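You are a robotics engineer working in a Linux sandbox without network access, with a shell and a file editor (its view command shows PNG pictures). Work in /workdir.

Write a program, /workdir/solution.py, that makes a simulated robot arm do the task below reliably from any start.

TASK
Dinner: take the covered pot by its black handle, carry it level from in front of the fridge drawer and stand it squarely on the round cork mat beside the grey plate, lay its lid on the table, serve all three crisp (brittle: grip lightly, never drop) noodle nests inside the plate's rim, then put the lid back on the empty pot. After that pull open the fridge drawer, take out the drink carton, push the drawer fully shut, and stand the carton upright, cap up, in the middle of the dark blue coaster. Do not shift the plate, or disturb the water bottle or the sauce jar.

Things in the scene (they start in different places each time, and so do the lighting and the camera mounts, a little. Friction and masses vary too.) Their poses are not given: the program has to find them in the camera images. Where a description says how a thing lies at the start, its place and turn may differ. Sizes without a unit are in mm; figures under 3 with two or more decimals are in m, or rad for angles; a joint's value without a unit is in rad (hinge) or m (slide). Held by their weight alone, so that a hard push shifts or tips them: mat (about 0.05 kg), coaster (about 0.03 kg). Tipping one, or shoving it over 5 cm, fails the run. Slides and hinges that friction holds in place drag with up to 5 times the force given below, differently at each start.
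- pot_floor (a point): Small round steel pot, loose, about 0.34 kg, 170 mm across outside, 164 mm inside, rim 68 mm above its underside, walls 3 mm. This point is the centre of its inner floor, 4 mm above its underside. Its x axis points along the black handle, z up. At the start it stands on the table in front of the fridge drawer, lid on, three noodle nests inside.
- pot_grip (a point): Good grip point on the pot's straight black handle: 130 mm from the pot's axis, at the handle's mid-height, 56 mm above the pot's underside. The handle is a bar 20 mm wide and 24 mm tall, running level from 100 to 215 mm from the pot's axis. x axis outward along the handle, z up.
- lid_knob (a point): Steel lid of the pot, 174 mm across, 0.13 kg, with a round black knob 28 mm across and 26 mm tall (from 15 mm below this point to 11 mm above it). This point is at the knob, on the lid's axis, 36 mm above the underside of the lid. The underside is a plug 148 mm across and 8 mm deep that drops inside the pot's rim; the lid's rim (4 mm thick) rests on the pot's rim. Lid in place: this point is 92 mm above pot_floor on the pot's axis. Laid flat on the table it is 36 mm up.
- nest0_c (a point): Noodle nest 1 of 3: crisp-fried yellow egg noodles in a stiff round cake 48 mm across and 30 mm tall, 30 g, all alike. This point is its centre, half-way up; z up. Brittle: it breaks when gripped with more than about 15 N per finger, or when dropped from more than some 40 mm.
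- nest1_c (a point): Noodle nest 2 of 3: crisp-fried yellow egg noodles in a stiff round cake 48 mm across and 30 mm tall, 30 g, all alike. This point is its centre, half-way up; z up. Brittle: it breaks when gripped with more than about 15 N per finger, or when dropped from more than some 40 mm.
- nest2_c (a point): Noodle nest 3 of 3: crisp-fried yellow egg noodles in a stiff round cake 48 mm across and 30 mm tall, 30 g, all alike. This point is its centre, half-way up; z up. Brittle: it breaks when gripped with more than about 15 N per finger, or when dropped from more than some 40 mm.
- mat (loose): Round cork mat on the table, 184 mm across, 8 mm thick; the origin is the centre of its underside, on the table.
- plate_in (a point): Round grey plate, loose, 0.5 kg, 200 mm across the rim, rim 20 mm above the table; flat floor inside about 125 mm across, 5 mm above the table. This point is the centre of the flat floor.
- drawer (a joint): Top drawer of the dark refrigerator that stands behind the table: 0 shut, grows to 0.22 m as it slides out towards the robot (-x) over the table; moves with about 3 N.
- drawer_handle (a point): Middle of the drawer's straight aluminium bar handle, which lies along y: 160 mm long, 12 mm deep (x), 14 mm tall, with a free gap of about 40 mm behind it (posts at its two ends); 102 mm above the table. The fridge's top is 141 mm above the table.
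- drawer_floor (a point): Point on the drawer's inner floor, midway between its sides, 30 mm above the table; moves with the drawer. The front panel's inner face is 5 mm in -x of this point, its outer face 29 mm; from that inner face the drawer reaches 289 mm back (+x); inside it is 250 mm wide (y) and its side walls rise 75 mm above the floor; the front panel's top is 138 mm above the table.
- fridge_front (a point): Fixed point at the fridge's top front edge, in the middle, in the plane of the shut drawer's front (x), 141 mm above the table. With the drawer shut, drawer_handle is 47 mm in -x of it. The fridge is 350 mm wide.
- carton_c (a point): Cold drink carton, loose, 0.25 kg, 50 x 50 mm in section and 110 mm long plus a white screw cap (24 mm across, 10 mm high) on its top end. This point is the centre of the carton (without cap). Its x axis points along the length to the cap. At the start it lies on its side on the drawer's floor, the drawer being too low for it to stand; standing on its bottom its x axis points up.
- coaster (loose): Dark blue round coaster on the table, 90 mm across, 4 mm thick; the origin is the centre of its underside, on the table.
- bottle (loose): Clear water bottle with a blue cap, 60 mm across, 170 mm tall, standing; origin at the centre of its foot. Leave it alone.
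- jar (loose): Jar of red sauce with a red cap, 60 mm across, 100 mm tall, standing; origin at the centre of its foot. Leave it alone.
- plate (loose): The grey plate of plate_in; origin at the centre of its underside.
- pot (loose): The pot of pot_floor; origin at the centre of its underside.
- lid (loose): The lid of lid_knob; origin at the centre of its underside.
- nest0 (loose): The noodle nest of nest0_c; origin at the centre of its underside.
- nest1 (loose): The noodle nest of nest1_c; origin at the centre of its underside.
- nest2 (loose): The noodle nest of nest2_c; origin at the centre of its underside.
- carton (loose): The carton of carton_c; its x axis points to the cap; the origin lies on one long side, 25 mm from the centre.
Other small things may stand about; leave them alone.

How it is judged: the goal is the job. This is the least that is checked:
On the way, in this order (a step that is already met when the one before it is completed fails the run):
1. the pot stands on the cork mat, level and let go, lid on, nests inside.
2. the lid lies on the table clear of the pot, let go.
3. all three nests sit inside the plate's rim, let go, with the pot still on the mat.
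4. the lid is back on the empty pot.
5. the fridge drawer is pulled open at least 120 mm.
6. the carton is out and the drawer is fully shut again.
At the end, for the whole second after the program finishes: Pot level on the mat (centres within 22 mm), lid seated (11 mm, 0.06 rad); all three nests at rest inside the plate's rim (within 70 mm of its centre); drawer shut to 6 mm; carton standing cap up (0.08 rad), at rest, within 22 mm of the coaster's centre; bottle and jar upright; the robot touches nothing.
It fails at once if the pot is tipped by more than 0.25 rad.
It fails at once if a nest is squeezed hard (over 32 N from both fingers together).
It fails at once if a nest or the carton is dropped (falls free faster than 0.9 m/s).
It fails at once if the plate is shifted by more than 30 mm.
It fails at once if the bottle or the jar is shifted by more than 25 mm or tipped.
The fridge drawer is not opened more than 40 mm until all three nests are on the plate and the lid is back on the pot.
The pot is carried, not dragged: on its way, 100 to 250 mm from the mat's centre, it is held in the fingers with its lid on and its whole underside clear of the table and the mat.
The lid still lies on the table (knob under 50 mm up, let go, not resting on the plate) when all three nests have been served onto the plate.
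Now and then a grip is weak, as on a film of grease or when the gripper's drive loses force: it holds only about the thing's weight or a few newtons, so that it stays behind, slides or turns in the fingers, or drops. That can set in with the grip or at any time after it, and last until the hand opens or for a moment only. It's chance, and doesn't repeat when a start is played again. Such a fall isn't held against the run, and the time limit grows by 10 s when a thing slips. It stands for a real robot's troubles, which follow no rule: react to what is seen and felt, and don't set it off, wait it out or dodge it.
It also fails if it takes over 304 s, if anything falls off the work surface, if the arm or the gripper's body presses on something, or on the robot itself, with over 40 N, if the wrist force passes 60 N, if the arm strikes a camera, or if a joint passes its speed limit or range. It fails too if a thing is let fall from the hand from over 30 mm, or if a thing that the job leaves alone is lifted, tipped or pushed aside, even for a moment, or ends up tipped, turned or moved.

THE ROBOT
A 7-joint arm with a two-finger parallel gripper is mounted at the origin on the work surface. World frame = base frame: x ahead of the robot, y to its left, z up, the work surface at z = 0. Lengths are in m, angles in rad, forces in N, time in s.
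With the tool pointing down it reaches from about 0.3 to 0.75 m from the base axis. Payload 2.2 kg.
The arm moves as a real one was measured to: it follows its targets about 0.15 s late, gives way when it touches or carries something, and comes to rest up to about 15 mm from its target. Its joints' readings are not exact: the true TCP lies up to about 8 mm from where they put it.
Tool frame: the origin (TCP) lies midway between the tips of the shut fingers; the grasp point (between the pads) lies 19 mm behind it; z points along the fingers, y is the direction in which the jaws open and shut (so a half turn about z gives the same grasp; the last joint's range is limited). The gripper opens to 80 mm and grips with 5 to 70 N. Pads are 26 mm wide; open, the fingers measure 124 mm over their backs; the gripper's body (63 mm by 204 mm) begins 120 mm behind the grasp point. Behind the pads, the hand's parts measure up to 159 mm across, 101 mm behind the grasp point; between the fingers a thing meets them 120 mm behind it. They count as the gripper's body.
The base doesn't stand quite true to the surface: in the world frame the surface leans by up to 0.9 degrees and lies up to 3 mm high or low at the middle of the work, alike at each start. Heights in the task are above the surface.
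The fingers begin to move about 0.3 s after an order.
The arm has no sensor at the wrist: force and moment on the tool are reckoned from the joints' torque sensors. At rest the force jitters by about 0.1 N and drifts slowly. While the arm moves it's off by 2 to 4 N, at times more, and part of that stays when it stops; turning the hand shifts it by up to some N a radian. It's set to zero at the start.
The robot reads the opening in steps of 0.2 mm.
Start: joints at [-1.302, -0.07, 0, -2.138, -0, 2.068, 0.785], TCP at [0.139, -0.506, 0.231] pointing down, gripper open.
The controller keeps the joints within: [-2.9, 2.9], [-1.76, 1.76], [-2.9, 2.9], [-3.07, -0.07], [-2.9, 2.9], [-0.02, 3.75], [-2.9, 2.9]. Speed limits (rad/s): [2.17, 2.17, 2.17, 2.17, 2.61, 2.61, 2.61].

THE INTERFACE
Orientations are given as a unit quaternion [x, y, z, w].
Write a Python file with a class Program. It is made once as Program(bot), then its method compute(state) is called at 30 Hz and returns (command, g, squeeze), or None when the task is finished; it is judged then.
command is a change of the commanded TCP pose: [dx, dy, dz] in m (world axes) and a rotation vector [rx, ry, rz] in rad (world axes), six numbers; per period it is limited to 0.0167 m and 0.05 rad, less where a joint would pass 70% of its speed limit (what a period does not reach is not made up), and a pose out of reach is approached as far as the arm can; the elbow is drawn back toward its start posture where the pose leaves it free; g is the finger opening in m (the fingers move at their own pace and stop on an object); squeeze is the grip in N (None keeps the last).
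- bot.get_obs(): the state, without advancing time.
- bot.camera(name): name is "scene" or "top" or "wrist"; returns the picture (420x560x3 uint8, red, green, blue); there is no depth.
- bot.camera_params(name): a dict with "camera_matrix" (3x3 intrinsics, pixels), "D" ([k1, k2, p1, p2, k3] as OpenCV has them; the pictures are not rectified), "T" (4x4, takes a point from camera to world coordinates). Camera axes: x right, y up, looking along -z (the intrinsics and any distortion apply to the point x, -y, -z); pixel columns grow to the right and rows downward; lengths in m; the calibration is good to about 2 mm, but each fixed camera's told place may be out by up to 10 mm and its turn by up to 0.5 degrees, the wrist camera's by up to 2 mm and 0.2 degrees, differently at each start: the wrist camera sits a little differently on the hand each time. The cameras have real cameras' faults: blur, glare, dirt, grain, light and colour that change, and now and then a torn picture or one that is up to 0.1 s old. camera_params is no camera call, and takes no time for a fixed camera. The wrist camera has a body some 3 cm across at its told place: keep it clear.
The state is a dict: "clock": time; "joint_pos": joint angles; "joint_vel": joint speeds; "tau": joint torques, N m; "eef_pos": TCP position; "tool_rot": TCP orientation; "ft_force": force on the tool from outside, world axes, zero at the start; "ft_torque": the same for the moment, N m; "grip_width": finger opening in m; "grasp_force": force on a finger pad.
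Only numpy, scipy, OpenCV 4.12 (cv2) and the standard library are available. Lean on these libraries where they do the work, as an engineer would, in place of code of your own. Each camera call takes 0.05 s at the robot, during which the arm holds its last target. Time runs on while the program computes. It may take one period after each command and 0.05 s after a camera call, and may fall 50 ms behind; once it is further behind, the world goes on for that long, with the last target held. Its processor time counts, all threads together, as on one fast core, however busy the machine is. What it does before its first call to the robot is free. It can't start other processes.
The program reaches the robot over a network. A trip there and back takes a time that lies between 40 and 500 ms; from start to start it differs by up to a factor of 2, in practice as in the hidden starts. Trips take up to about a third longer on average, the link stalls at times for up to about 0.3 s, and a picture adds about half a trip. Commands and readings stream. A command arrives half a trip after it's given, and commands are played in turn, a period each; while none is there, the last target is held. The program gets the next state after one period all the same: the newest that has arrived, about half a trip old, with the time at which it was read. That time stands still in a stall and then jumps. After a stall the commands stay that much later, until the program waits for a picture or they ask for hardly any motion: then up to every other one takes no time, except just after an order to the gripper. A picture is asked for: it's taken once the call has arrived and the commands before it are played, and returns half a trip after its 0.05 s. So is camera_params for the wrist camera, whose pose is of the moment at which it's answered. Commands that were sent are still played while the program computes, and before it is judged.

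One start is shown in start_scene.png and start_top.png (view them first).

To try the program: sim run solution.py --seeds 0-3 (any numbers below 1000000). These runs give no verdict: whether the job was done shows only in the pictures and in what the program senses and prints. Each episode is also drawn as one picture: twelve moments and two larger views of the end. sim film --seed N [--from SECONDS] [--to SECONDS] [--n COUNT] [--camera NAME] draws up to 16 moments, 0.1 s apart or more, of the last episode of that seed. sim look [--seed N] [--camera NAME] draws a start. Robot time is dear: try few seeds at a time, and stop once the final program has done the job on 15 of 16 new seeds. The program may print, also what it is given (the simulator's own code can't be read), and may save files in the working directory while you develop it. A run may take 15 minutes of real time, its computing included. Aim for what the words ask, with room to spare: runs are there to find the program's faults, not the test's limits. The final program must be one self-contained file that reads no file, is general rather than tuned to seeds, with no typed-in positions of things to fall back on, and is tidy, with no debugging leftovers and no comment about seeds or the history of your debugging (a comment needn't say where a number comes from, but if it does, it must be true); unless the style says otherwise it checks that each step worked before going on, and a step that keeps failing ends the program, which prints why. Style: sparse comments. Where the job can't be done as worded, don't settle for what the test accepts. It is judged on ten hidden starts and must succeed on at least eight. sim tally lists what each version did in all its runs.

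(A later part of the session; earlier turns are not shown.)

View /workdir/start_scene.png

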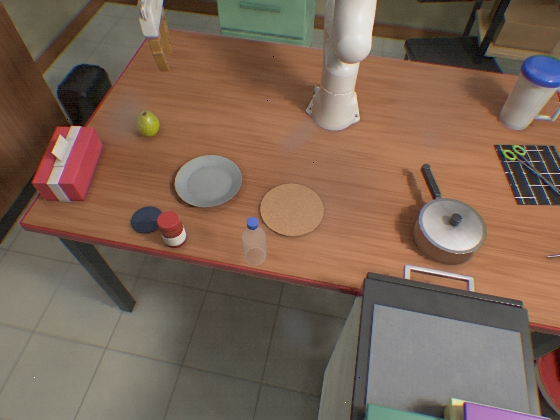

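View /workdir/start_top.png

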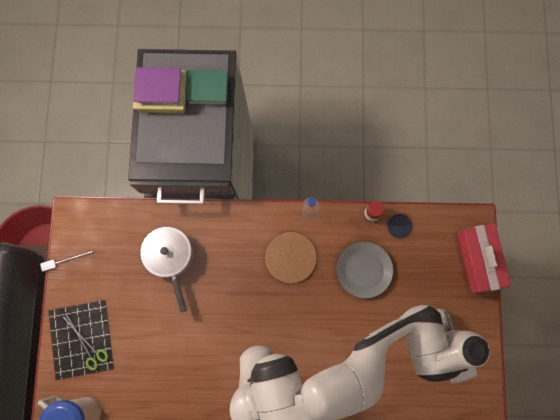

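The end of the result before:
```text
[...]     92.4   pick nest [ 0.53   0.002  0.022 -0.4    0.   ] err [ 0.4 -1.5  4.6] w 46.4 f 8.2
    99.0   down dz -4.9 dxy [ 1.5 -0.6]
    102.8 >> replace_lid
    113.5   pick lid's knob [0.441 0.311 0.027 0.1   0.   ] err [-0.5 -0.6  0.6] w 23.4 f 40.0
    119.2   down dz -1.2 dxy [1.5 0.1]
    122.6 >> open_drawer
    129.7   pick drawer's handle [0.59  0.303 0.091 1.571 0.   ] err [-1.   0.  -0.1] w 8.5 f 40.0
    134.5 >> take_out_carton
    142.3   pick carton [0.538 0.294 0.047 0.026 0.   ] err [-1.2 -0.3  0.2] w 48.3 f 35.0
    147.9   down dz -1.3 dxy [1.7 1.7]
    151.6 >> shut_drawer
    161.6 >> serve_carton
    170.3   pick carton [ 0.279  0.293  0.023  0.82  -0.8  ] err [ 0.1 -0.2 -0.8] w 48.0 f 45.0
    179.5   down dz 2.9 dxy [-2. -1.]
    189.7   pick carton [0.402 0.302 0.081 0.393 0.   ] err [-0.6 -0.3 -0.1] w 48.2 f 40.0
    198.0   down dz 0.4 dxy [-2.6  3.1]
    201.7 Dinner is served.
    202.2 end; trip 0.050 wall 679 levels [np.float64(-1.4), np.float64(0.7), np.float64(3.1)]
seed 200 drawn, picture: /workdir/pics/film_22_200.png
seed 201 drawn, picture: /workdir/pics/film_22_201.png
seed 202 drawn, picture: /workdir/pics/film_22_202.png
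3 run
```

```bash
cd /workdir && nproc; python3 dev/log.py 85821 82 87.5 2; python3 dev/ev.py 85821 70 91
```

```bash
cd /workdir && python3 dev/ev.py 26410 40 125;  python3 dev/log.py 26410 76.5 80 2
```

```bash
cd /workdir && python3 dev/ev.py 12351 43 105;  python3 dev/log.py 12351 83 86.5 2
```

```text
4
82.04 ref  448  -32   21  -1.60   0.00 |z 21.1 |e   0.7   0.7  -0.0    5    3    1 |b    8   -1   -2 |F   0.5  -0.6   0.1 |M   0.04  -0.06 |g 11 46.2 8.0
82.11 ref  448  -32   22  -1.60   0.00 |z 21.1 |e   0.7   0.7  -0.0    5    3    1 |b    8   -1   -2 |F   0.5  -0.6  -0.0 |M   0.04  -0.06 |g 11 46.2 8.0
82.17 ref  448  -32   23  -1.60   0.00 |z 21.1 |e   0.7   0.7  -0.0    5    3    1 |b    8   -1   -2 |F   0.6  -0.6  -0.1 |M   0.04  -0.07 |g 11 46.2 8.0
82.24 ref  448  -32   26  -1.60   0.00 |z 21.1 |e   0.7   0.7  -0.0    5    3    1 |b    8   -1   -2 |F   0.5  -0.6  -0.2 |M   0.04  -0.06 |g 11 46.2 8.0
82.31 ref  448  -32   29  -1.60   0.00 |z 21.2 |e   0.5   0.8   0.0    5    3    1 |b    8   -1   -2 |F   0.6  -0.6  -0.5 |M   0.02  -0.04 |g 11 46.2 8.0
82.38 ref  448  -32   33  -1.60   0.00 |z 21.5 |e  -0.1   0.9   0.9    5    4    1 |b    8   -1   -2 |F   0.9  -0.9  -0.8 |M   0.00  -0.08 |g 11 46.2 8.0
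82.44 ref  448  -32   37  -1.60   0.00 |z 22.2 |e  -1.4   1.0   2.4    6    6    1 |b    8   -0   -2 |F   0.6  -0.6  -1.5 |M  -0.03  -0.18 |g 11 46.2 8.0
82.51 ref  448  -32   41  -1.60   0.00 |z 23.3 |e  -3.3   1.2   4.3    6   10    1 |b    7   -0   -2 |F   0.0  -0.2  -1.3 |M  -0.02  -0.16 |g 11 46.2 8.0
82.58 ref  448  -32   44  -1.60   0.00 |z 24.7 |e  -5.7   1.4   6.4    6   14    1 |b    6   -0   -2 |F   0.4  -1.2  -2.8 |M  -0.10  -0.35 |g 11 46.2 8.0
82.64 ref  448  -32   47  -1.60   0.00 |z 26.8 |e  -8.2   1.6   8.1    7   19    1 |b    5    0   -2 |F   0.8  -0.5  -3.0 |M  -0.10  -0.40 |g 11 46.2 8.0
82.71 ref  448  -32   49  -1.60   0.00 |z 29.5 |e -10.1   1.9   9.2    8   24    1 |b    3    0   -2 |F   1.0  -0.7  -2.9 |M  -0.11  -0.44 |g 11 46.2 8.0
82.78 ref  448  -32   51  -1.60   0.00 |z 32.8 |e -10.6   2.2   9.6    9   25    1 |b    2    1   -1 |F   0.9   0.2  -2.4 |M  -0.07  -0.35 |g 11 46.2 8.0
82.84 ref  448  -32   51  -1.60   0.00 |z 36.4 |e -10.0   2.4   9.3   10   24    1 |b   -0    1   -1 |F   1.1  -0.0  -1.4 |M  -0.01  -0.19 |g 11 46.2 8.0
82.91 ref  448  -32   53  -1.60   0.00 |z 40.0 |e  -9.0   2.5   8.5   11   21    1 |b   -2    2   -1 |F   1.2   0.3  -0.6 |M   0.01  -0.12 |g 11 46.2 8.0
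82.97 ref  448  -32   58  -1.60   0.00 |z 42.9 |e  -7.5   2.6   7.4   12   17    1 |b   -3    2   -0 |F   0.2  -0.2  -1.1 |M  -0.03  -0.21 |g 11 46.2 8.0
83.04 ref  448  -32   66  -1.60   0.00 |z 44.9 |e  -5.9   2.6   6.2   12   12    0 |b   -5    2    0 |F  -1.7   0.2   0.1 |M   0.06   0.00 |g 11 46.2 8.0
83.11 ref  448  -32   75  -1.60   0.00 |z 46.2 |e  -4.2   2.5   5.4   12    7    1 |b   -5    3    1 |F  -1.1   0.8  -0.6 |M   0.07  -0.03 |g 11 46.2 8.0
83.17 ref  448  -32   85  -1.60   0.00 |z 48.4 |e  -2.6   2.4   6.8   12    2    2 |b   -6    3    1 |F  -1.1   0.2  -1.1 |M   0.06  -0.01 |g 11 46.2 8.0
83.24 ref  448  -32   94  -1.60   0.00 |z 53.0 |e  -1.4   2.3   8.8   11   -0    5 |b   -6    4    1 |F  -2.0   0.7  -2.7 |M  -0.02  -0.21 |g 11 46.2 8.0
83.31 ref  448  -32  102  -1.60   0.00 |z 60.7 |e  -0.9   2.3   9.6   11   -1    8 |b   -6    4    1 |F  -3.3   0.1  -1.3 |M   0.04   0.00 |g 11 46.2 8.0
83.38 ref  447  -34  109  -1.60   0.00 |z 70.9 |e  -1.0   2.2   8.9   11   -1   10 |b   -6    4    1 |F  -1.5  -1.5  -1.5 |M  -0.03  -0.18 |g 11 46.2 8.0
83.44 ref  446  -39  112  -1.60   0.00 |z 82.3 |e  -1.2   2.1   7.2   11    1   13 |b   -6    4    1 |F  -0.4   0.3  -0.3 |M   0.03  -0.11 |g 11 46.2 8.0
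83.51 ref  444  -46  112  -1.60   0.00 |z 93.3 |e  -0.8   2.1   5.1   11    2   14 |b   -6    5    1 |F  -0.6   0.2  -0.9 |M  -0.00  -0.28 |g 11 46.2 8.0
83.58 ref  442  -54  112  -1.60   0.00 |z 102.3 |e   0.2   1.9   3.4   11    3   14 |b   -6    5    1 |F  -1.4   0.2  -0.7 |M   0.05  -0.29 |g 11 46.2 8.0
83.64 ref  439  -65  112  -1.60   0.00 |z 108.6 |e   1.1   1.1   2.0   11    2   13 |b   -6    5    1 |F  -0.3   1.4   0.6 |M   0.13  -0.08 |g 11 46.2 8.0
83.71 ref  436  -76  112  -1.60   0.00 |z 111.6 |e   1.6   0.3   0.4    9    0   13 |b   -6    5    1 |F   0.3   0.8   0.4 |M   0.10  -0.14 |g 11 46.2 8.0
83.78 ref  432  -90  112  -1.60   0.00 |z 111.8 |e   1.9  -0.5   0.3    7   -3   12 |b   -6    5    1 |F   0.3   2.3  -0.2 |M   0.12  -0.14 |g 11 46.2 8.0
83.84 ref  429 -104  112  -1.60   0.00 |z 110.5 |e   2.3  -1.0   1.6    4   -6   12 |b   -6    5    1 |F   0.1   1.9  -1.6 |M   0.07  -0.27 |g 11 46.2 8.0
83.91 ref  425 -119  112  -1.60   0.00 |z 109.3 |e   2.6  -0.8   2.8    1   -8   12 |b   -6    5    1 |F  -1.2   1.6  -1.1 |M   0.07  -0.15 |g 11 46.2 8.0
83.97 ref  421 -134  112  -1.60   0.00 |z 108.6 |e   2.6  -0.3   3.5   -2  -10   13 |b   -5    5    2 |F   0.5   0.9  -1.5 |M  -0.00  -0.25 |g 11 46.2 8.0
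84.04 ref  416 -150  112  -1.60   0.00 |z 108.4 |e   2.2   0.2   3.7   -5   -9   14 |b   -5    5    2 |F  -0.1   2.3  -0.8 |M   0.02  -0.13 |g 11 46.2 8.0
84.11 ref  412 -166  112  -1.60   0.00 |z 108.3 |e   2.0   0.4   3.7   -8   -9   15 |b   -5    5    2 |F   0.4   0.5  -1.8 |M  -0.07  -0.30 |g 11 46.2 8.0
84.17 ref  408 -182  112  -1.60   0.00 |z 108.2 |e   2.2   0.3   3.8  -11   -8   16 |b   -5    5    3 |F   0.2  -0.6  -2.3 |M  -0.14  -0.39 |g 11 46.2 8.0
84.24 ref  404 -198  112  -1.60   0.00 |z 108.2 |e   3.0  -0.4   3.9  -13   -7   17 |b   -5    5    3 |F   0.6  -0.8  -2.4 |M  -0.16  -0.39 |g 11 46.2 8.0
84.31 ref  400 -213  112  -1.60   0.00 |z 108.4 |e   3.7  -1.2   3.7  -16   -5   17 |b   -5    5    3 |F  -0.6   1.7  -1.6 |M  -0.06  -0.17 |g 11 46.2 8.0
84.38 ref  396 -228  112  -1.60   0.00 |z 109.4 |e   4.1  -2.0   2.7  -17   -1   17 |b   -4    5    3 |F  -1.4   0.3  -1.7 |M  -0.11  -0.21 |g 11 46.2 8.0
84.44 ref  392 -242  112  -1.60   0.00 |z 110.9 |e   4.2  -2.7   1.1  -17    4   17 |b   -4    5    3 |F  -2.1  -0.9  -1.9 |M  -0.13  -0.21 |g 11 46.2 8.0
84.51 ref  389 -254  112  -1.60   0.00 |z 112.9 |e   4.2  -3.5  -0.8  -17   10   17 |b   -4    5    3 |F  -1.0   0.3  -0.5 |M  -0.08  -0.05 |g 11 46.2 8.0
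84.58 ref  386 -266  112  -1.60   0.00 |z 114.9 |e   4.2  -4.1  -2.9  -15   15   16 |b   -3    5    3 |F  -0.7  -0.3  -0.2 |M  -0.07  -0.00 |g 11 46.2 8.0
84.64 ref  383 -276  112  -1.60   0.00 |z 116.4 |e   4.3  -4.8  -4.4  -13   19   14 |b   -3    5    3 |F  -0.7   0.4  -0.4 |M  -0.08  -0.04 |g 11 46.2 8.0
84.71 ref  381 -284  112  -1.60   0.00 |z 117.2 |e   4.1  -5.4  -5.1  -11   21   13 |b   -3    4    2 |F   0.6  -0.8  -0.5 |M  -0.10  -0.04 |g 11 46.2 8.0
84.78 ref  380 -290  111  -1.60   0.00 |z 117.2 |e   3.9  -5.8  -5.1   -9   21   11 |b   -2    4    2 |F  -1.2  -0.3  -0.4 |M  -0.09   0.00 |g 11 46.2 8.0
84.84 ref  379 -294  107  -1.60   0.00 |z 116.7 |e   3.4  -6.0  -4.7   -7   20    9 |b   -2    4    1 |F  -1.0  -1.2  -0.7 |M  -0.12  -0.03 |g 11 46.2 8.0
84.91 ref  378 -295  100  -1.60   0.00 |z 115.9 |e   2.7  -6.1  -3.8   -5   18    6 |b   -1    4    1 |F  -1.0  -0.0  -1.3 |M  -0.15  -0.13 |g 11 46.2 8.0
84.97 ref  378 -295   91  -1.60   0.00 |z 114.5 |e   2.0  -6.2  -2.5   -3   15    4 |b   -1    4    1 |F  -1.4   0.1  -0.8 |M  -0.17  -0.15 |g 11 46.2 8.0
85.04 ref  378 -295   82  -1.60   0.00 |z 111.7 |e   2.1  -6.7  -2.3   -3    9    1 |b   -0    4    1 |F  -1.4  -0.0  -0.5 |M  -0.18  -0.19 |g 11 46.2 8.0
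85.11 ref  378 -295   72  -1.60   0.00 |z 106.5 |e   3.7  -7.8  -2.8   -7   -2   -1 |b    0    3    1 |F  -0.1  -0.5  -0.5 |M  -0.19  -0.23 |g 11 46.2 8.0
85.17 ref  378 -295   64  -1.60   0.00 |z 99.1 |e   6.4  -8.9  -3.3  -12  -16   -4 |b    1    2    1 |F  -1.0  -0.2  -0.7 |M  -0.07  -0.14 |g 11 46.2 8.0
85.24 ref  378 -295   57  -1.60   0.00 |z 90.3 |e   7.8  -9.5  -3.8  -14  -26   -6 |b    2    1    1 |F  -0.5  -0.3  -0.2 |M   0.00  -0.05 |g 11 46.2 8.0
85.31 ref  378 -295   53  -1.60   0.00 |z 80.9 |e   7.9  -9.3  -3.9  -13  -33   -9 |b    3   -0    1 |F  -0.4   0.9  -0.1 |M   0.03  -0.08 |g 11 46.2 8.0
85.38 ref  378 -295   53  -1.60   0.00 |z 71.3 |e   7.6  -8.1  -3.5  -10  -38  -12 |b    4   -2    1 |F  -0.9  -0.6  -2.2 |M  -0.09  -0.39 |g 11 46.2 8.0
85.44 ref  378 -295   53  -1.60   0.00 |z 62.5 |e   7.2  -6.5  -2.4   -6  -40  -13 |b    5   -2    1 |F  -1.5  -1.3  -1.8 |M  -0.05  -0.25 |g 11 46.2 8.0
85.51 ref  378 -295   53  -1.60   0.00 |z 55.7 |e   6.6  -4.8  -0.9   -4  -39  -13 |b    6   -3    1 |F  -2.5  -0.1  -2.8 |M  -0.06  -0.32 |g 11 46.2 8.0
85.58 ref  378 -295   53  -1.60   0.00 |z 52.0 |e   5.5  -2.8   0.6   -2  -37  -13 |b    7   -4    1 |F  -2.1   1.0  -3.6 |M  -0.10  -0.42 |g 11 46.2 8.0
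85.64 ref  378 -295   53  -1.60   0.00 |z 51.2 |e   3.9  -0.9   1.4   -0  -32  -12 |b    8   -4    1 |F  -2.9  -0.6  -2.9 |M  -0.12  -0.41 |g 11 46.2 8.0
85.71 ref  378 -295   52  -1.60   0.00 |z 52.1 |e   2.0   0.7   0.5    1  -25  -10 |b    8   -4    1 |F  -2.6   0.3  -1.2 |M  -0.08  -0.26 |g 11 46.2 8.0
85.78 ref  378 -295   51  -1.60   0.00 |z 52.8 |e   0.4   1.9  -0.2    1  -18   -8 |b    8   -4    1 |F  -2.4  -0.4  -1.7 |M  -0.10  -0.32 |g 11 46.2 8.0
85.84 ref  378 -295   49  -1.60   0.00 |z 53.1 |e  -0.7   2.6  -0.6    0  -12   -7 |b    8   -3    1 |F  -1.6  -0.6  -2.0 |M  -0.11  -0.31 |g 11 46.2 8.0
85.91 ref  378 -295   46  -1.60   0.00 |z 53.4 |e  -1.7   2.9  -0.8   -0   -8   -5 |b    8   -3    1 |F  -1.3  -1.3  -1.2 |M  -0.07  -0.20 |g 11 46.2 8.0
85.97 ref  378 -295   42  -1.60   0.00 |z 53.4 |e  -2.5   2.9  -1.5   -1   -4   -4 |b    8   -2    1 |F  -1.1  -2.2  -0.0 |M  -0.04  -0.05 |g 11 46.2 8.0
86.04 ref  378 -295   38  -1.60   0.00 |z 52.8 |e  -2.8   2.4  -2.6   -2   -1   -2 |b    7   -2    1 |F  -1.3  -1.4   0.6 |M  -0.00   0.01 |g 11 46.2 8.0
86.11 ref  378 -295   37  -1.60   0.00 |z 51.1 |e  -2.5   1.5  -3.6   -3    2   -2 |b    7   -2    1 |F  -1.5  -1.2   1.3 |M   0.05   0.14 |g 11 46.2 8.0
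86.17 ref  378 -295   38  -1.60   0.00 |z 48.2 |e  -1.8   0.4  -4.0   -4    3   -1 |b    7   -2    1 |F   0.0  -1.2   0.4 |M   0.01   0.01 |g 11 46.2 8.0
86.24 ref  378 -295   40  -1.60   0.00 |z 44.3 |e  -1.0  -0.6  -3.9   -4    3   -1 |b    7   -2    1 |F  -0.9  -0.1  -0.3 |M   0.01  -0.02 |g 11 46.2 8.0
86.31 ref  378 -295   43  -1.60   0.00 |z 40.6 |e  -0.4  -1.1  -4.3   -4    3   -1 |b    7   -2    1 |F  -0.6   0.0  -1.1 |M   0.03  -0.02 |g 11 46.2 8.0
86.38 ref  378 -295   46  -1.60   0.00 |z 38.7 |e  -0.4  -1.0  -1.6   -4    2   -1 |b    7   -2    1 |F  -0.2   0.5  -1.4 |M  -0.01  -0.07 |g 11 46.2 8.0
86.44 ref  378 -295   48  -1.60   0.00 |z 38.7 |e  -0.7  -0.7   0.3   -4    3   -1 |b    7   -2    1 |F  -0.4   0.5  -0.8 |M  -0.01  -0.08 |g 11 46.2 8.0
86.51 ref  378 -295   49  -1.60   0.00 |z 39.4 |e  -1.6   0.0   2.3   -3    5   -0 |b    7   -2    1 |F  -0.7   1.1  -0.6 |M   0.02  -0.03 |g 11 46.2 8.0
86.58 ref  378 -295   49  -1.60   0.00 |z 40.5 |e  -2.9   1.1   3.9   -1    8   -0 |b    7   -2    1 |F  -1.1   1.3  -1.2 |M  -0.03  -0.14 |g 61 46.2 8.0
86.64 ref  378 -295   49  -1.60   0.00 |z 42.1 |e  -4.3   2.1   4.8    1   11    0 |b    7   -2    1 |F  -0.6   0.7  -1.2 |M  -0.06  -0.17 |g 61 46.2 8.0
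86.71 ref  378 -295   49  -1.60   0.00 |z 43.7 |e  -5.3   2.6   4.9    2   14    0 |b    7   -2    1 |F  -0.6   1.1  -1.3 |M  -0.04  -0.17 |g 61 46.2 8.0
86.78 ref  378 -295   49  -1.60   0.00 |z 44.8 |e  -5.9   2.9   4.2    3   17    0 |b    7   -2    1 |F  -0.1   0.7  -1.2 |M  -0.05  -0.20 |g 61 46.2 8.0
86.84 ref  378 -295   49  -1.60   0.00 |z 45.3 |e  -6.2   3.0   3.7    3   18    0 |b    7   -2    1 |F   0.4   0.7  -1.2 |M  -0.04  -0.17 |g 61 46.2 8.0
86.91 ref  378 -295   49  -1.60   0.00 |z 45.4 |e  -6.3   3.0   3.6    3   18    0 |b    7   -2    1 |F   0.2   1.0  -1.3 |M  -0.01  -0.13 |g 61 46.2 8.0
86.97 ref  378 -295   49  -1.60   0.00 |z 45.3 |e  -6.3   2.9   3.6    3   18    0 |b    7   -2    1 |F   0.1   1.0  -1.0 |M  -0.01  -0.12 |g 61 48.5 0.0
87.04 ref  378 -295   49  -1.60   0.00 |z 45.3 |e  -6.3   2.8   3.7    2   18    1 |b    7   -2    1 |F   0.0   1.2  -0.8 |M  -0.02  -0.13 |g 61 54.1 0.0
87.11 ref  378 -295   49  -1.60   0.00 |z 45.3 |e  -6.4   2.8   3.7    2   19    1 |b    7   -2    1 |F  -0.1   0.9  -0.6 |M   0.00  -0.07 |g 61 59.0 0.0
87.17 ref  378 -295   50  -1.60   0.00 |z 45.3 |e  -6.4   2.7   3.7    2   19    1 |b    6   -1    2 |F   0.0   0.9  -0.7 |M  -0.01  -0.09 |g 61 60.5 0.0
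87.24 ref  378 -295   51  -1.60   0.00 |z 45.3 |e  -6.4   2.7   3.7    2   19    1 |b    5   -1    2 |F   0.0   0.8  -0.7 |M  -0.02  -0.10 |g 61 61.0 0.0
87.31 ref  378 -295   54  -1.60   0.00 |z 45.3 |e  -6.5   2.6   3.7    1   19    1 |b    3   -0    3 |F  -0.1   0.8  -0.8 |M  -0.02  -0.09 |g 61 61.0 0.0
87.38 ref  378 -295   57  -1.60   0.00 |z 45.5 |e  -6.6   2.7   3.7    1   20    1 |b    2    0    4 |F  -0.2   0.7  -0.9 |M  -0.01  -0.08 |g 61 61.0 0.0
87.44 ref  378 -295   61  -1.60   0.00 |z 46.5 |e  -7.1   2.9   3.9    2   21    1 |b    1    1    4 |F   0.2   0.6  -1.2 |M  -0.02  -0.11 |g 61 61.0 0.0
71.1   down dz -0.2 dxy [ 1.5 -1. ]
74.7 find_circle 12 (([ 0.3783, -0.2609,  0.0186]), 0.1, 0.03) (([ 0.3782, -0.261 ,  0.0185]), 0.8666666666666667)
74.7 find_nests 12 (([ 0.3782, -0.261 ,  0.0036]), 0.085) [([ 0.4008, -0.2384,  0.0036]), ([ 0.3456, -0.2432,  0.0036])]
74.7 >> serve_nest
78.3 find_circle 13 (([ 0.4463, -0.0685,  0.0761]), 0.0845, 0.025) (([ 0.4465, -0.0691,  0.0782]), 0.8583333333333333)
78.3 find_nests 13 (([ 0.4465, -0.0687,  0.0121]), 0.068) [([ 0.4477, -0.0315,  0.0121])]
82.1   pick nest [ 0.448 -0.032  0.021 -1.6    0.   ] err [ 0.7  0.7 -0. ] w 46.2 f 8.0
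86.6   down dz 28.0 dxy [ 2.9 -1.1]
90.1 find_circle 14 (([ 0.3782, -0.261 ,  0.0186]), 0.1, 0.03) (([ 0.3787, -0.2613,  0.0188]), 0.8666666666666667)
90.1 find_nests 14 (([ 0.3787, -0.2613,  0.0036]), 0.085) [([ 0.3773, -0.2903,  0.0036]), ([ 0.3437, -0.2435,  0.0036]), ([ 0.4001, -0.2399,  0.0036])]
90.1 >> replace_lid
```

```text
40.6 find_lid 8 (([0.4423, 0.3094, 0.0151]), 0.05) (([0.4448, 0.3093, 0.0158]), 0.9583333333333334)
40.6 >> serve_nest
43.4 find_circle 9 (([ 0.4494, -0.0011,  0.0766]), 0.0845, 0.025) (([ 0.4499, -0.0021,  0.0777]), 0.6583333333333333)
43.4 find_nests 9 (([ 0.4498, -0.002 ,  0.0126]), 0.068) [([ 0.4474, -0.0464,  0.0126]), ([0.4882, 0.0172, 0.0126]), ([0.4198, 0.022 , 0.0126])]
46.8   pick nest [ 0.42   0.022  0.022 -0.7    0.   ] err [-0.1 -0.2 -1.6] w 46.2 f 8.0
52.9   down dz 1.5 dxy [1.  1.5]
56.3 find_circle 10 (([ 0.4406, -0.2295,  0.0189]), 0.1, 0.03) (([ 0.4406, -0.2293,  0.019 ]), 0.825)
56.3 find_nests 10 (([ 0.4406, -0.2292,  0.0039]), 0.085) [([ 0.45  , -0.2606,  0.0039])]
56.3 >> serve_nest
58.8 find_circle 11 (([ 0.4498, -0.002 ,  0.0766]), 0.0845, 0.025) (([ 0.4508, -0.0019,  0.0749]), 0.725)
58.8 find_nests 11 (([ 0.4511, -0.0018,  0.0126]), 0.068) [([0.4883, 0.0174, 0.0126]), ([ 0.4475, -0.0462,  0.0126])]
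63.2   pick nest [0.488 0.017 0.022 0.5   0.   ] err [-0.9  0.4 -0.9] w 46.2 f 8.0
68.9   down dz 0.3 dxy [ 0.9 -0.5]
72.3 find_circle 12 (([ 0.4406, -0.2292,  0.0189]), 0.1, 0.03) (([ 0.4406, -0.2294,  0.0188]), 0.8666666666666667)
72.3 find_nests 12 (([ 0.4406, -0.2294,  0.0039]), 0.085) [([ 0.45  , -0.2608,  0.0039]), ([ 0.4104, -0.226 ,  0.0039])]
72.3 >> serve_nest
75.5 find_circle 13 (([ 0.4511, -0.0018,  0.0766]), 0.0845, 0.025) (([ 0.4504, -0.0009,  0.0785]), 0.8083333333333333)
75.5 find_nests 13 (([ 0.4504, -0.0006,  0.0126]), 0.068) [([ 0.448 , -0.045 ,  0.0126])]
79.5 serve_nest: the fingers met something on the way in
81.6 find_circle 14 (([ 0.4504, -0.0006,  0.0766]), 0.0845, 0.025) (([ 0.4463, -0.0128,  0.079 ]), 0.7333333333333333)
81.6 find_nests 14 (([ 0.4465, -0.0124,  0.0126]), 0.068) [([ 0.4489, -0.0556,  0.0126])]
86.2 serve_nest: the fingers met something on the way in
88.4 find_circle 15 (([ 0.4465, -0.0124,  0.0766]), 0.0845, 0.025) (([ 0.4438, -0.0177,  0.0775]), 0.7083333333333334)
88.4 find_nests 15 (([ 0.4436, -0.0175,  0.0125]), 0.068) [([ 0.452 , -0.0607,  0.0125])]
93.8   pick nest [ 0.452 -0.061  0.022 -1.2    0.   ] err [-0.8  1.8  3.3] w 46.4 f 8.0
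101.1   down dz -2.0 dxy [-0.3  1.2]
104.8 find_circle 16 (([ 0.4406, -0.2294,  0.0189]), 0.1, 0.03) (([ 0.44  , -0.2293,  0.0191]), 0.8916666666666667)
104.8 find_nests 16 (([ 0.44  , -0.2293,  0.0039]), 0.085) [([ 0.4662, -0.2079,  0.0039]), ([ 0.4098, -0.2247,  0.0039]), ([ 0.4494, -0.2607,  0.0039])]
104.8 >> replace_lid
107.7 find_circle 17 (([ 0.4436, -0.0175,  0.0765]), 0.0845, 0.025) (([ 0.4429, -0.0215,  0.078 ]), 0.6833333333333333)
107.7 find_nests 17 (([ 0.4427, -0.0214,  0.0125]), 0.068) []
110.6 find_lid 18 (([0.4448, 0.3093, 0.0158]), 0.05) (([0.4447, 0.3094, 0.0158]), 0.9666666666666667)
114.5   pick lid's knob [ 0.445  0.309  0.027 -0.5    0.   ] err [-3.   0.4  0.5] w 23.4 f 40.0
120.3   down dz -1.3 dxy [3.2 0.3]
123.8 find_lid 19 (([ 0.4427, -0.0214,  0.0805]), 0.05) (([ 0.4431, -0.0211,  0.0809]), 0.7916666666666666)
123.8 >> move_pot
76.53 ref  448  -45   75  -1.30   0.00 |z 120.1 |e   3.1  -3.2  -6.8   -3  -10   18 |b    6    0    2 |F   1.3   0.9   2.0 |M  -0.08  -0.12 |g 61 61.0 0.0
76.59 ref  448  -45   64  -1.30   0.00 |z 107.2 |e   3.1  -2.9  -7.3   -2  -11   15 |b    7    0    2 |F  -0.0   2.5   1.4 |M  -0.27  -0.20 |g 61 61.0 0.0
76.66 ref  448  -45   57  -1.30   0.00 |z 94.2 |e   3.2  -2.8  -7.5   -2  -11   12 |b    7   -0    2 |F   0.6   0.2   0.3 |M   0.02  -0.02 |g 61 61.0 0.0
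76.72 ref  448  -45   54  -1.30   0.00 |z 81.7 |e   3.3  -2.8  -7.1   -1  -10    9 |b    7   -0    2 |F   1.5   1.6   0.9 |M  -0.19   0.05 |g 61 61.0 0.0
76.79 ref  448  -45   54  -1.30   0.00 |z 70.4 |e   3.0  -2.9  -6.0   -1  -10    6 |b    8   -1    2 |F   0.5   0.6  -0.2 |M  -0.02  -0.00 |g 61 61.0 0.0
76.86 ref  448  -45   54  -1.30   0.00 |z 61.3 |e   2.3  -2.7  -4.1   -2   -9    4 |b    8   -1    2 |F   0.4   1.9  -0.1 |M  -0.19  -0.04 |g 61 61.0 0.0
76.92 ref  448  -45   54  -1.30   0.00 |z 55.3 |e   1.3  -2.3  -1.5   -2   -8    3 |b    8   -2    2 |F   1.8   1.9   0.3 |M  -0.19   0.03 |g 61 61.0 0.0
76.99 ref  448  -45   54  -1.30   0.00 |z 52.6 |e   0.3  -1.7   1.0   -1   -5    3 |b    8   -2    2 |F   2.0   1.7   0.7 |M  -0.18   0.09 |g 61 61.0 0.0
77.06 ref  448  -45   53  -1.30   0.00 |z 52.6 |e  -0.6  -1.0   1.0   -1   -2    4 |b    8   -2    2 |F   1.1   1.8   2.6 |M  -0.21  -0.05 |g 61 61.0 0.0
77.12 ref  448  -45   51  -1.30   0.00 |z 53.1 |e  -1.7  -0.4   0.5   -1    0    4 |b    8   -2    2 |F   1.0   2.1   1.2 |M  -0.24  -0.07 |g 61 61.0 0.0
77.19 ref  448  -45   49  -1.30   0.00 |z 53.3 |e  -2.2   0.1   0.2   -0    2    4 |b    8   -2    2 |F   0.9   2.1   1.8 |M  -0.26  -0.04 |g 61 61.0 0.0
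77.26 ref  448  -45   47  -1.30   0.00 |z 53.4 |e  -2.3   0.5  -0.6   -0    2    4 |b    7   -2    2 |F   1.0   2.5   2.1 |M  -0.28  -0.05 |g 61 61.0 0.0
77.33 ref  448  -45   44  -1.30   0.00 |z 53.4 |e  -2.3   0.7  -2.0   -0    2    4 |b    7   -2    2 |F   0.6   2.3   1.9 |M  -0.28  -0.09 |g 61 61.0 0.0
77.39 ref  448  -45   41  -1.30   0.00 |z 53.2 |e  -2.1   0.8  -3.9   -0    2    4 |b    6   -2    2 |F   0.9   2.4   2.4 |M  -0.28  -0.09 |g 61 61.0 0.0
77.46 ref  448  -45   38  -1.30   0.00 |z 52.4 |e  -1.7   0.8  -5.5    0    2    3 |b    6   -2    2 |F   0.9   1.8   2.2 |M  -0.20  -0.08 |g 61 61.0 0.1
77.53 ref  448  -45   35  -1.30   0.00 |z 50.6 |e  -1.0   0.6  -6.5    0    3    3 |b    6   -2    2 |F   0.3   2.8   2.7 |M  -0.27  -0.19 |g 61 61.0 0.3
77.59 ref  448  -45   32  -1.30   0.00 |z 48.1 |e  -0.7   0.3  -7.0    0    3    2 |b    6   -2    2 |F   1.7   2.8   3.2 |M  -0.12  -0.04 |g 61 61.0 0.7
77.66 ref  448  -45   29  -1.30   0.00 |z 45.4 |e  -0.9  -0.2  -7.5    0    5    0 |b    6   -2    1 |F   2.0   2.7   4.6 |M   0.06  -0.03 |g 61 61.0 1.1
77.72 ref  448  -45   26  -1.30   0.00 |z 42.8 |e  -1.3  -0.8  -8.0   -0    6   -1 |b    6   -2    1 |F   2.0   3.5   4.7 |M   0.19  -0.11 |g 61 61.0 1.7
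77.79 ref  448  -45   24  -1.30   0.00 |z 40.2 |e  -1.6  -1.4  -8.5   -1    7   -2 |b    5   -2    1 |F   2.0   4.7   4.0 |M   0.28  -0.29 |g 61 61.0 1.4
77.86 ref  448  -45   23  -1.30   0.00 |z 37.1 |e  -1.6  -1.7  -8.2   -1    7   -3 |b    5   -2    1 |F   2.4   4.4   4.1 |M   0.05  -0.06 |g 61 61.0 1.3
77.92 ref  448  -45   22  -1.30   0.00 |z 34.2 |e  -1.8  -1.8  -7.8   -1    7   -3 |b    5   -2    0 |F   2.4   5.3   5.5 |M   0.23  -0.09 |g 61 61.0 2.0
77.99 ref  448  -45   22  -1.30   0.00 |z 32.0 |e  -2.1  -2.1  -7.8   -2    7   -4 |b    4   -3   -0 |F   1.9   4.7   5.8 |M   0.40  -0.14 |g 61 61.0 2.2
78.06 ref  448  -45   22  -1.30   0.00 |z 30.5 |e  -2.2  -2.3  -7.8   -2    8   -4 |b    4   -3   -1 |F   1.6   4.1   4.6 |M   0.21  -0.16 |g 61 61.0 1.6
78.12 ref  448  -45   22  -1.30   0.00 |z 29.0 |e  -1.8  -1.9  -7.2   -2    6   -4 |b    4   -4   -2 |F   1.4   3.9   5.0 |M   0.26  -0.19 |g 61 61.0 1.8
78.19 ref  448  -45   22  -1.30   0.00 |z 27.9 |e  -1.5  -1.2  -6.3   -2    5   -3 |b    3   -4   -3 |F   2.3   3.8   5.8 |M   0.25  -0.11 |g 61 61.0 1.8
78.26 ref  448  -45   22  -1.30   0.00 |z 27.3 |e  -1.1  -0.5  -5.6   -1    5   -2 |b    3   -4   -4 |F   1.9   4.3   6.4 |M   0.18  -0.14 |g 61 61.0 1.9
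78.33 ref  448  -45   22  -1.30   0.00 |z 26.8 |e  -0.9  -0.1  -5.2   -1    4   -1 |b    3   -4   -5 |F   1.8   4.5   6.8 |M   0.21  -0.13 |g 61 61.0 2.1
78.39 ref  448  -45   22  -1.30   0.00 |z 26.4 |e  -0.9  -0.0  -4.8   -1    4   -1 |b    3   -4   -6 |F   2.3   4.9   7.6 |M   0.23  -0.08 |g 61 61.0 2.3
78.46 ref  448  -45   22  -1.30   0.00 |z 26.0 |e  -0.9  -0.1  -4.4   -1    4   -1 |b    3   -4   -7 |F   2.3   5.0   8.4 |M   0.18  -0.10 |g 61 61.0 2.4
78.53 ref  448  -45   22  -1.30   0.00 |z 25.5 |e  -0.9  -0.2  -3.8   -1    4   -2 |b    3   -4   -8 |F   2.2   4.9   8.2 |M   0.24  -0.18 |g 61 61.0 2.5
78.59 ref  448  -45   22  -1.30   0.00 |z 24.8 |e  -1.0  -0.3  -3.1   -1    4   -2 |b    3   -4   -8 |F   3.0   4.6   8.7 |M   0.25  -0.04 |g 61 61.0 2.6
78.66 ref  448  -45   22  -1.30   0.00 |z 24.1 |e  -1.0  -0.4  -2.4   -1    4   -2 |b    2   -4   -9 |F   3.5   4.6   9.3 |M   0.29   0.06 |g 61 61.0 2.9
78.72 ref  448  -45   22  -1.30   0.00 |z 23.5 |e  -1.0  -0.5  -1.9   -1    4   -2 |b    2   -4   -9 |F   3.4   4.4   9.5 |M   0.31   0.04 |g 61 61.0 3.0
78.79 ref  448  -45   22  -1.30   0.00 |z 23.1 |e  -1.0  -0.5  -1.5   -1    4   -2 |b    2   -4   -9 |F   3.7   3.9  10.1 |M   0.38   0.08 |g 61 61.0 3.1
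78.86 ref  448  -45   24  -1.30   0.00 |z 22.8 |e  -1.0  -0.5  -1.2   -1    4   -2 |b    2   -4  -10 |F   3.8   4.1  10.3 |M   0.37   0.06 |g 61 61.0 3.1
78.92 ref  448  -45   27  -1.30   0.00 |z 22.1 |e  -0.6  -0.4  -0.5   -1    3   -2 |b    2   -4  -10 |F   3.0   3.6   6.3 |M   0.25  -0.32 |g 61 61.0 1.3
78.99 ref  448  -45   31  -1.30   0.00 |z 20.2 |e   0.7   0.2   1.7   -1   -1   -2 |b    2   -4  -10 |F   2.1   3.4   4.2 |M   0.01  -0.13 |g 61 61.0 0.9
79.06 ref  448  -45   36  -1.30   0.00 |z 18.6 |e   1.7   0.9   5.1   -1   -4   -0 |b    2   -4   -9 |F   1.4   2.5   3.8 |M   0.13  -0.23 |g 61 61.0 1.0
79.12 ref  448  -45   41  -1.30   0.00 |z 18.5 |e   1.7   1.4   8.3   -1   -4    1 |b    3   -4   -9 |F   1.0   2.8   4.5 |M   0.18  -0.13 |g 61 61.0 1.0
79.19 ref  448  -45   45  -1.30   0.00 |z 19.0 |e   1.0   1.4  12.0   -1   -3    0 |b    3   -4   -9 |F   0.1   2.7   3.2 |M   0.16  -0.06 |g 61 61.0 0.7
79.26 ref  448  -45   49  -1.30   0.00 |z 20.1 |e  -0.2   1.4  15.6   -0    0    0 |b    3   -3   -9 |F   0.3   2.2   1.8 |M   0.02  -0.09 |g 61 61.0 0.3
79.33 ref  448  -45   52  -1.30   0.00 |z 22.7 |e  -2.3   1.9  17.9    0    6    0 |b    2   -3   -9 |F   0.4   2.1   0.8 |M  -0.22  -0.03 |g 61 61.0 0.0
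79.39 ref  448  -45   54  -1.30   0.00 |z 26.6 |e  -5.0   2.7  18.6    2   14    1 |b    2   -3   -9 |F   0.2   1.6   1.0 |M  -0.20  -0.13 |g 61 61.0 0.0
79.46 ref  448  -45   54  -1.30   0.00 |z 31.2 |e  -6.7   3.2  18.0    3   20    1 |b    1   -2   -8 |F  -0.1   2.2   2.0 |M  -0.29  -0.20 |g 61 61.0 0.0
79.53 ref  448  -45   60  -1.30   0.00 |z 35.6 |e  -7.2   3.2  16.5    4   22    1 |b   -1   -2   -8 |F  -0.4   1.8   2.3 |M  -0.23  -0.23 |g 61 61.0 0.0
79.59 ref  448  -45   70  -1.30   0.00 |z 39.1 |e  -6.9   2.9  14.5    4   21    0 |b   -2   -1   -7 |F   1.4   2.1   2.1 |M  -0.26   0.03 |g 61 61.0 0.0
79.66 ref  448  -45   83  -1.30   0.00 |z 41.5 |e  -6.0   2.3  12.8    5   19   -1 |b   -3   -1   -6 |F   1.3   1.3   1.4 |M  -0.12   0.03 |g 61 61.0 0.0
79.72 ref  448  -45   99  -1.30   0.00 |z 44.4 |e  -4.7   1.8  15.3    5   14   -2 |b   -4   -0   -6 |F  -0.1   0.9   1.0 |M  -0.06  -0.09 |g 61 61.0 0.0
79.79 ref  448  -45  117  -1.30   0.00 |z 50.3 |e  -3.8   1.5  19.2    5   10   -3 |b   -4   -0   -6 |F   0.1  -0.3  -1.4 |M   0.12   0.09 |g 61 61.0 0.0
79.86 ref  448  -45  135  -1.30   0.00 |z 60.8 |e  -4.2   1.6  22.1    6    7   -4 |b   -5   -0   -6 |F   0.4   1.0  -1.2 |M  -0.08   0.07 |g 61 61.0 0.0
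79.92 ref  448  -45  154  -1.30   0.00 |z 76.0 |e  -5.4   2.0  22.9    8    6   -4 |b   -5   -0   -6 |F   1.0   1.1  -0.7 |M  -0.11   0.07 |g 61 61.0 0.0
79.99 ref  448  -45  172  -1.30   0.00 |z 94.9 |e  -6.5   2.6  21.8   10    7   -4 |b   -6    0   -6 |F   1.0   1.7   0.3 |M  -0.19  -0.04 |g 61 61.0 0.0
```

```text
43.3 find_lid 8 (([0.4382, 0.3108, 0.0151]), 0.05) (([0.441 , 0.3105, 0.0151]), 0.9583333333333334)
43.3 >> serve_nest
46.2 find_circle 9 (([ 0.4849, -0.0055,  0.0769]), 0.0845, 0.025) (([ 0.4855, -0.0073,  0.0769]), 0.675)
46.2 find_nests 9 (([ 0.4854, -0.0073,  0.0129]), 0.068) [([0.5262, 0.0023, 0.0129]), ([ 0.4782, -0.0517,  0.0129]), ([0.459 , 0.0179, 0.0129])]
48.5 find_circle 10 (([ 0.4854, -0.0073,  0.0769]), 0.0845, 0.025) (([ 0.4857, -0.0046,  0.0754]), 0.8333333333333334)
48.5 find_nests 10 (([ 0.4859, -0.0048,  0.0129]), 0.068) [([ 0.4787, -0.0492,  0.0129]), ([0.5267, 0.0048, 0.0129]), ([0.4595, 0.0204, 0.0129])]
53.5   pick nest [ 0.459  0.02   0.022 -0.8    0.   ] err [-0.9  0.   0.7] w 46.4 f 8.0
59.4   down dz 2.7 dxy [1.2 0.8]
63.0 find_circle 11 (([ 0.3791, -0.2539,  0.0189]), 0.1, 0.03) (([ 0.3791, -0.254 ,  0.0188]), 0.8416666666666667)
63.0 find_nests 11 (([ 0.3791, -0.2541,  0.0039]), 0.085) [([ 0.3825, -0.2843,  0.0039])]
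63.0 >> serve_nest
66.0 find_circle 12 (([ 0.4859, -0.0048,  0.0769]), 0.0845, 0.025) (([ 0.4864, -0.004 ,  0.0753]), 0.8333333333333334)
66.0 find_nests 12 (([ 0.4865, -0.0042,  0.0129]), 0.068) [([ 0.4793, -0.0486,  0.0129]), ([0.5273, 0.0054, 0.0129])]
71.0   pick nest [ 0.479 -0.049  0.022 -1.4    0.   ] err [0.  1.4 2.1] w 46.4 f 8.0
76.7   down dz 0.8 dxy [ 1.2 -0.9]
80.2 find_circle 13 (([ 0.3791, -0.2541,  0.0189]), 0.1, 0.03) (([ 0.3802, -0.2533,  0.0189]), 0.875)
80.2 find_nests 13 (([ 0.3802, -0.2533,  0.0039]), 0.085) [([ 0.3824, -0.2847,  0.0039]), ([ 0.3416, -0.2523,  0.0039])]
80.2 >> serve_nest
82.8 find_circle 14 (([ 0.4865, -0.0042,  0.0769]), 0.0845, 0.025) (([ 0.4792, -0.0114,  0.0748]), 0.8416666666666667)
82.8 find_nests 14 (([ 0.4795, -0.0115,  0.0128]), 0.068) [([ 0.5215, -0.0007,  0.0128])]
86.0 serve_nest: the fingers met something on the way in
88.3 find_circle 15 (([ 0.4795, -0.0115,  0.0768]), 0.0845, 0.025) (([ 0.4899, -0.0028,  0.0749]), 0.675)
88.3 find_nests 15 (([ 0.49  , -0.0032,  0.0129]), 0.068) [([0.5296, 0.0016, 0.0129])]
92.4   pick nest [ 0.53   0.002  0.022 -0.4    0.   ] err [ 0.4 -1.5  4.6] w 46.4 f 8.2
99.0   down dz -4.9 dxy [ 1.5 -0.6]
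102.8 find_circle 16 (([ 0.3802, -0.2533,  0.0189]), 0.1, 0.03) (([ 0.3794, -0.2553,  0.0177]), 0.9083333333333333)
102.8 find_nests 16 (([ 0.3796, -0.2554,  0.0039]), 0.085) [([ 0.395 , -0.228 ,  0.0039]), ([ 0.383 , -0.2856,  0.0039]), ([ 0.3422, -0.2544,  0.0039])]
102.8 >> replace_lid
83.02 ref  464  -10  206  -0.30   0.00 |z 215.6 |e   2.8   4.4  -0.6   -1   -5   17 |b   -2    0    2 |F  -1.8  -0.4  -0.7 |M   0.05   0.07 |g 61 80.0 0.0
83.08 ref  471   -8  198  -0.30   0.00 |z 215.5 |e   2.8   4.1  -0.5   -1   -5   17 |b   -1    1    2 |F  -1.8  -0.8  -0.4 |M   0.03   0.07 |g 61 80.0 0.0
83.15 ref  480   -7  190  -0.30   0.00 |z 214.5 |e   4.4   3.4  -1.1   -1   -7   14 |b   -1    2    2 |F  -2.5  -1.5  -0.5 |M   0.03   0.12 |g 61 80.0 0.0
83.22 ref  490   -6  181  -0.30   0.00 |z 211.9 |e   8.2   2.2  -2.9   -2  -13   10 |b   -1    2    2 |F  -3.0  -1.6  -0.6 |M   0.07   0.23 |g 61 80.0 0.0
83.28 ref  499   -4  172  -0.30   0.00 |z 207.3 |e  11.2   0.8  -4.9   -5  -15    5 |b   -0    2    2 |F  -3.0   1.2   0.6 |M  -0.00   0.16 |g 61 77.8 0.0
83.35 ref  508   -3  164  -0.30   0.00 |z 200.4 |e  12.7  -0.5  -6.1   -8  -14   -0 |b   -0    2    3 |F  -3.2   1.4  -0.7 |M   0.09   0.16 |g 61 72.3 0.0
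83.42 ref  515   -2  154  -0.30   0.00 |z 191.6 |e  13.1  -1.7  -6.2  -12  -13   -5 |b    0    1    3 |F  -3.3  -0.3   0.2 |M  -0.01   0.08 |g 61 65.9 0.0
83.48 ref  519   -1  143  -0.30   0.00 |z 181.7 |e  12.8  -2.6  -5.5  -16  -13   -9 |b    0    1    3 |F  -1.2   0.2  -0.5 |M   0.03   0.05 |g 61 62.2 0.0
83.55 ref  522   -1  131  -0.30   0.00 |z 171.8 |e  12.2  -2.9  -4.2  -19  -14  -12 |b    1    1    3 |F  -1.0  -1.3  -2.8 |M   0.18   0.09 |g 61 61.3 0.0
83.62 ref  522   -1  119  -0.30   0.00 |z 161.8 |e  11.2  -2.8  -2.7  -21  -16  -14 |b    1    0    4 |F  -1.8  -0.1  -1.4 |M   0.10   0.00 |g 61 61.1 0.0
83.68 ref  522   -1  106  -0.30   0.00 |z 151.2 |e  10.3  -2.6  -2.6  -21  -18  -15 |b    2    0    4 |F  -2.4   0.3  -0.7 |M   0.06  -0.06 |g 61 61.0 0.0
83.75 ref  522   -1   93  -0.30   0.00 |z 139.5 |e   9.5  -2.3  -2.7  -21  -21  -14 |b    3   -0    4 |F  -1.3  -0.8  -0.3 |M   0.02  -0.09 |g 61 61.0 0.0
83.82 ref  522   -1   80  -0.30   0.00 |z 127.4 |e   8.1  -2.1  -2.1  -20  -25  -13 |b    4   -0    4 |F  -3.3  -0.4  -0.7 |M   0.00   0.01 |g 61 61.0 0.0
83.88 ref  522   -1   69  -0.30   0.00 |z 115.5 |e   6.5  -1.7  -2.8  -19  -28  -12 |b    4   -0    4 |F  -2.0   0.9  -0.4 |M   0.01  -0.02 |g 61 61.0 0.0
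83.95 ref  522   -1   60  -0.30   0.00 |z 103.3 |e   5.5  -1.3  -3.9  -17  -28  -11 |b    5   -0    4 |F  -0.3   0.8   0.6 |M  -0.08  -0.07 |g 61 61.0 0.0
84.02 ref  522   -1   55  -0.30   0.00 |z 90.7 |e   5.0  -1.0  -4.5  -15  -28   -9 |b    5   -1    4 |F  -1.4  -0.0  -0.4 |M  -0.01  -0.01 |g 61 61.0 0.0
84.08 ref  522   -1   54  -0.30   0.00 |z 78.5 |e   4.6  -0.9  -4.4  -13  -27   -8 |b    6   -1    4 |F  -2.5   2.3  -0.7 |M  -0.01  -0.00 |g 61 61.0 0.0
84.15 ref  522   -1   54  -0.30   0.00 |z 67.9 |e   4.1  -0.8  -3.8  -11  -25   -7 |b    6   -1    4 |F  -2.9   0.8  -0.6 |M  -0.05  -0.00 |g 61 61.0 0.0
84.22 ref  522   -1   54  -0.30   0.00 |z 60.0 |e   3.2  -0.8  -3.0  -10  -23   -6 |b    7   -1    4 |F  -1.5   0.4  -3.1 |M   0.11   0.10 |g 61 61.0 0.0
84.28 ref  522   -1   54  -0.30   0.00 |z 55.9 |e   1.8  -0.8  -2.0   -9  -20   -6 |b    7   -1    4 |F  -2.1   1.0  -2.3 |M   0.06   0.05 |g 61 61.0 0.0
84.35 ref  522   -1   54  -0.30   0.00 |z 55.2 |e   0.3  -0.7  -1.3   -7  -15   -5 |b    7   -1    4 |F  -2.4   0.8  -0.7 |M  -0.01   0.07 |g 61 61.0 0.0
84.42 ref  522   -1   53  -0.30   0.00 |z 55.6 |e  -1.1  -0.6  -1.7   -6  -11   -4 |b    7   -1    4 |F  -2.5  -0.1  -0.2 |M  -0.03   0.10 |g 61 61.0 0.1
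84.48 ref  522   -1   52  -0.30   0.00 |z 55.8 |e  -1.9  -0.5  -1.9   -5   -8   -4 |b    7   -1    4 |F  -2.4  -0.3  -0.0 |M  -0.05   0.18 |g 61 61.0 0.2
84.55 ref  522   -1   50  -0.30   0.00 |z 55.8 |e  -2.3  -0.4  -2.0   -3   -7   -3 |b    6   -1    3 |F  -2.8  -0.2   0.4 |M  -0.05   0.22 |g 61 61.0 0.3
84.62 ref  522   -1   47  -0.30   0.00 |z 55.6 |e  -2.4  -0.3  -2.1   -2   -5   -3 |b    6   -1    3 |F  -2.7   0.2   0.6 |M  -0.02   0.22 |g 61 61.0 0.3
84.68 ref  522   -1   44  -0.30   0.00 |z 54.9 |e  -2.1  -0.2  -2.5   -1   -4   -2 |b    6   -1    3 |F  -2.6  -0.0   0.8 |M   0.01   0.17 |g 61 61.0 0.3
84.75 ref  522   -1   41  -0.30   0.00 |z 53.9 |e  -1.9  -0.1  -3.3   -0   -2   -2 |b    5   -1    3 |F  -2.6   0.1   1.4 |M  -0.06   0.07 |g 61 61.0 0.4
84.82 ref  522   -1   38  -0.30   0.00 |z 52.6 |e  -1.3   0.3  -4.2    0    1   -1 |b    5   -1    3 |F  -2.2  -0.1   0.9 |M  -0.06   0.06 |g 61 61.0 0.4
84.88 ref  522   -1   35  -0.30   0.00 |z 50.9 |e  -0.3   0.6  -5.2    1    3   -0 |b    5   -1    2 |F  -3.1  -0.5   1.4 |M  -0.11   0.04 |g 61 61.0 0.3
84.95 ref  522   -1   32  -0.30   0.00 |z 48.6 |e   0.7   0.8  -5.8    1    4    0 |b    5   -1    2 |F  -2.8  -0.3   1.5 |M  -0.10   0.08 |g 61 61.0 0.4
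85.02 ref  522   -1   29  -0.30   0.00 |z 45.9 |e   1.4   0.9  -6.3    2    4    0 |b    5   -1    2 |F  -3.1   0.1   1.2 |M  -0.04   0.20 |g 61 61.0 0.9
85.08 ref  522   -1   27  -0.30   0.00 |z 43.5 |e   1.4   1.1  -7.0    2    6    0 |b    5   -1    2 |F  -3.5  -0.4   4.2 |M  -0.13   0.33 |g 61 61.0 2.1
85.15 ref  522   -1   24  -0.30   0.00 |z 41.6 |e   1.3   1.3  -8.1    2    7    1 |b    6   -1    2 |F  -3.4  -0.6   3.3 |M  -0.36   0.45 |g 61 61.0 1.6
85.22 ref  522   -1   23  -0.30   0.00 |z 38.8 |e   1.8   1.6  -8.3    2    5    1 |b    6   -0    2 |F  -2.5  -0.0   2.7 |M  -0.20   0.21 |g 61 61.0 0.9
85.28 ref  522   -1   22  -0.30   0.00 |z 35.5 |e   2.0   1.6  -7.8    2    5    0 |b    6   -0    1 |F  -3.1  -0.7   4.0 |M  -0.28   0.32 |g 61 61.0 1.6
85.35 ref  522   -1   22  -0.30   0.00 |z 32.7 |e   2.1   1.8  -7.2    3    4    0 |b    7    0    1 |F  -2.2  -1.4   4.3 |M  -0.29   0.32 |g 61 61.0 1.7
85.42 ref  522   -1   23  -0.30   0.00 |z 30.5 |e   2.0   1.8  -6.9    3    4    0 |b    7    1    1 |F  -3.6  -2.0   4.1 |M  -0.25   0.33 |g 61 61.0 1.8
85.48 ref  522   -1   25  -0.30   0.00 |z 29.2 |e   1.8   1.7  -6.8    3    5    0 |b    7    1   -0 |F  -4.1  -1.7   4.2 |M  -0.25   0.31 |g 61 61.0 1.8
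85.55 ref  522   -1   29  -0.30   0.00 |z 28.6 |e   1.6   1.5  -6.8    3    5    0 |b    7    1   -1 |F  -4.2  -1.6   3.6 |M  -0.21   0.30 |g 61 61.0 1.8
85.62 ref  522   -1   33  -0.30   0.00 |z 28.7 |e   1.3   1.2  -6.6    3    6   -0 |b    8    1   -2 |F  -4.4  -2.1   3.6 |M  -0.26   0.34 |g 61 61.0 1.7
85.68 ref  522   -1   38  -0.30   0.00 |z 29.1 |e   0.6   0.9  -5.2    3    7   -0 |b    8    1   -3 |F  -4.8  -1.3   2.6 |M  -0.18   0.34 |g 61 61.0 1.4
85.75 ref  522   -1   43  -0.30   0.00 |z 29.7 |e  -0.4   0.4  -2.6    3    9   -2 |b    8    1   -3 |F  -4.6  -0.3   2.1 |M  -0.12   0.35 |g 61 61.0 0.9
85.82 ref  522   -1   47  -0.30   0.00 |z 30.6 |e  -1.9  -0.5   0.5    3   12   -2 |b    8    1   -3 |F  -4.7  -0.2  -0.4 |M  -0.11   0.31 |g 61 61.0 0.6
85.88 ref  522   -1   51  -0.30   0.00 |z 31.9 |e  -4.0  -1.1   4.0    3   15   -3 |b    7    1   -3 |F  -4.4  -0.7  -1.0 |M  -0.05   0.28 |g 61 61.0 0.3
85.95 ref  522   -1   53  -0.30   0.00 |z 33.8 |e  -6.7  -1.5   7.0    4   20   -4 |b    6    1   -3 |F  -3.2   0.1  -0.9 |M  -0.08   0.28 |g 61 61.0 0.3
86.02 ref  522   -1   54  -0.30   0.00 |z 36.4 |e  -9.2  -1.5   9.0    4   25   -4 |b    5    1   -3 |F  -2.0   0.5  -1.2 |M  -0.01   0.23 |g 61 61.0 0.2
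86.08 ref  522   -1   57  -0.30   0.00 |z 39.7 |e -10.5  -1.1   9.7    5   26   -4 |b    3    1   -2 |F  -2.4  -0.6  -0.9 |M   0.01   0.15 |g 61 61.0 0.1
86.15 ref  522   -1   64  -0.30   0.00 |z 43.1 |e -10.8  -0.7   9.2    5   26   -3 |b    1    1   -2 |F  -2.9   0.2  -0.7 |M   0.10   0.09 |g 61 61.0 0.0
86.22 ref  522   -1   76  -0.30   0.00 |z 45.9 |e -10.0  -0.4   7.8    6   24   -3 |b   -1    1   -2 |F  -2.4   2.0  -1.0 |M   0.11   0.11 |g 61 61.0 0.0
86.28 ref  522   -1   91  -0.30   0.00 |z 48.3 |e  -8.6  -0.1   6.3    7   20   -3 |b   -3    1   -1 |F  -2.8   1.4  -2.4 |M   0.17   0.15 |g 61 61.0 0.0
86.35 ref  522   -1  108  -0.30   0.00 |z 52.1 |e  -7.2   0.4   7.7    8   16   -3 |b   -4    1   -1 |F  -2.6   0.9  -3.0 |M   0.14   0.19 |g 61 61.0 0.0
86.42 ref  522   -1  126  -0.30   0.00 |z 59.8 |e  -6.4   1.0   9.9    9   11   -2 |b   -5    1   -1 |F  -3.1   0.8  -1.3 |M  -0.00   0.10 |g 61 61.0 0.0
86.48 ref  522   -1  145  -0.30   0.00 |z 72.4 |e  -6.5   1.7  10.7   11    9   -2 |b   -5    1   -1 |F  -2.1   0.8  -3.9 |M   0.20   0.18 |g 61 61.0 0.0
```

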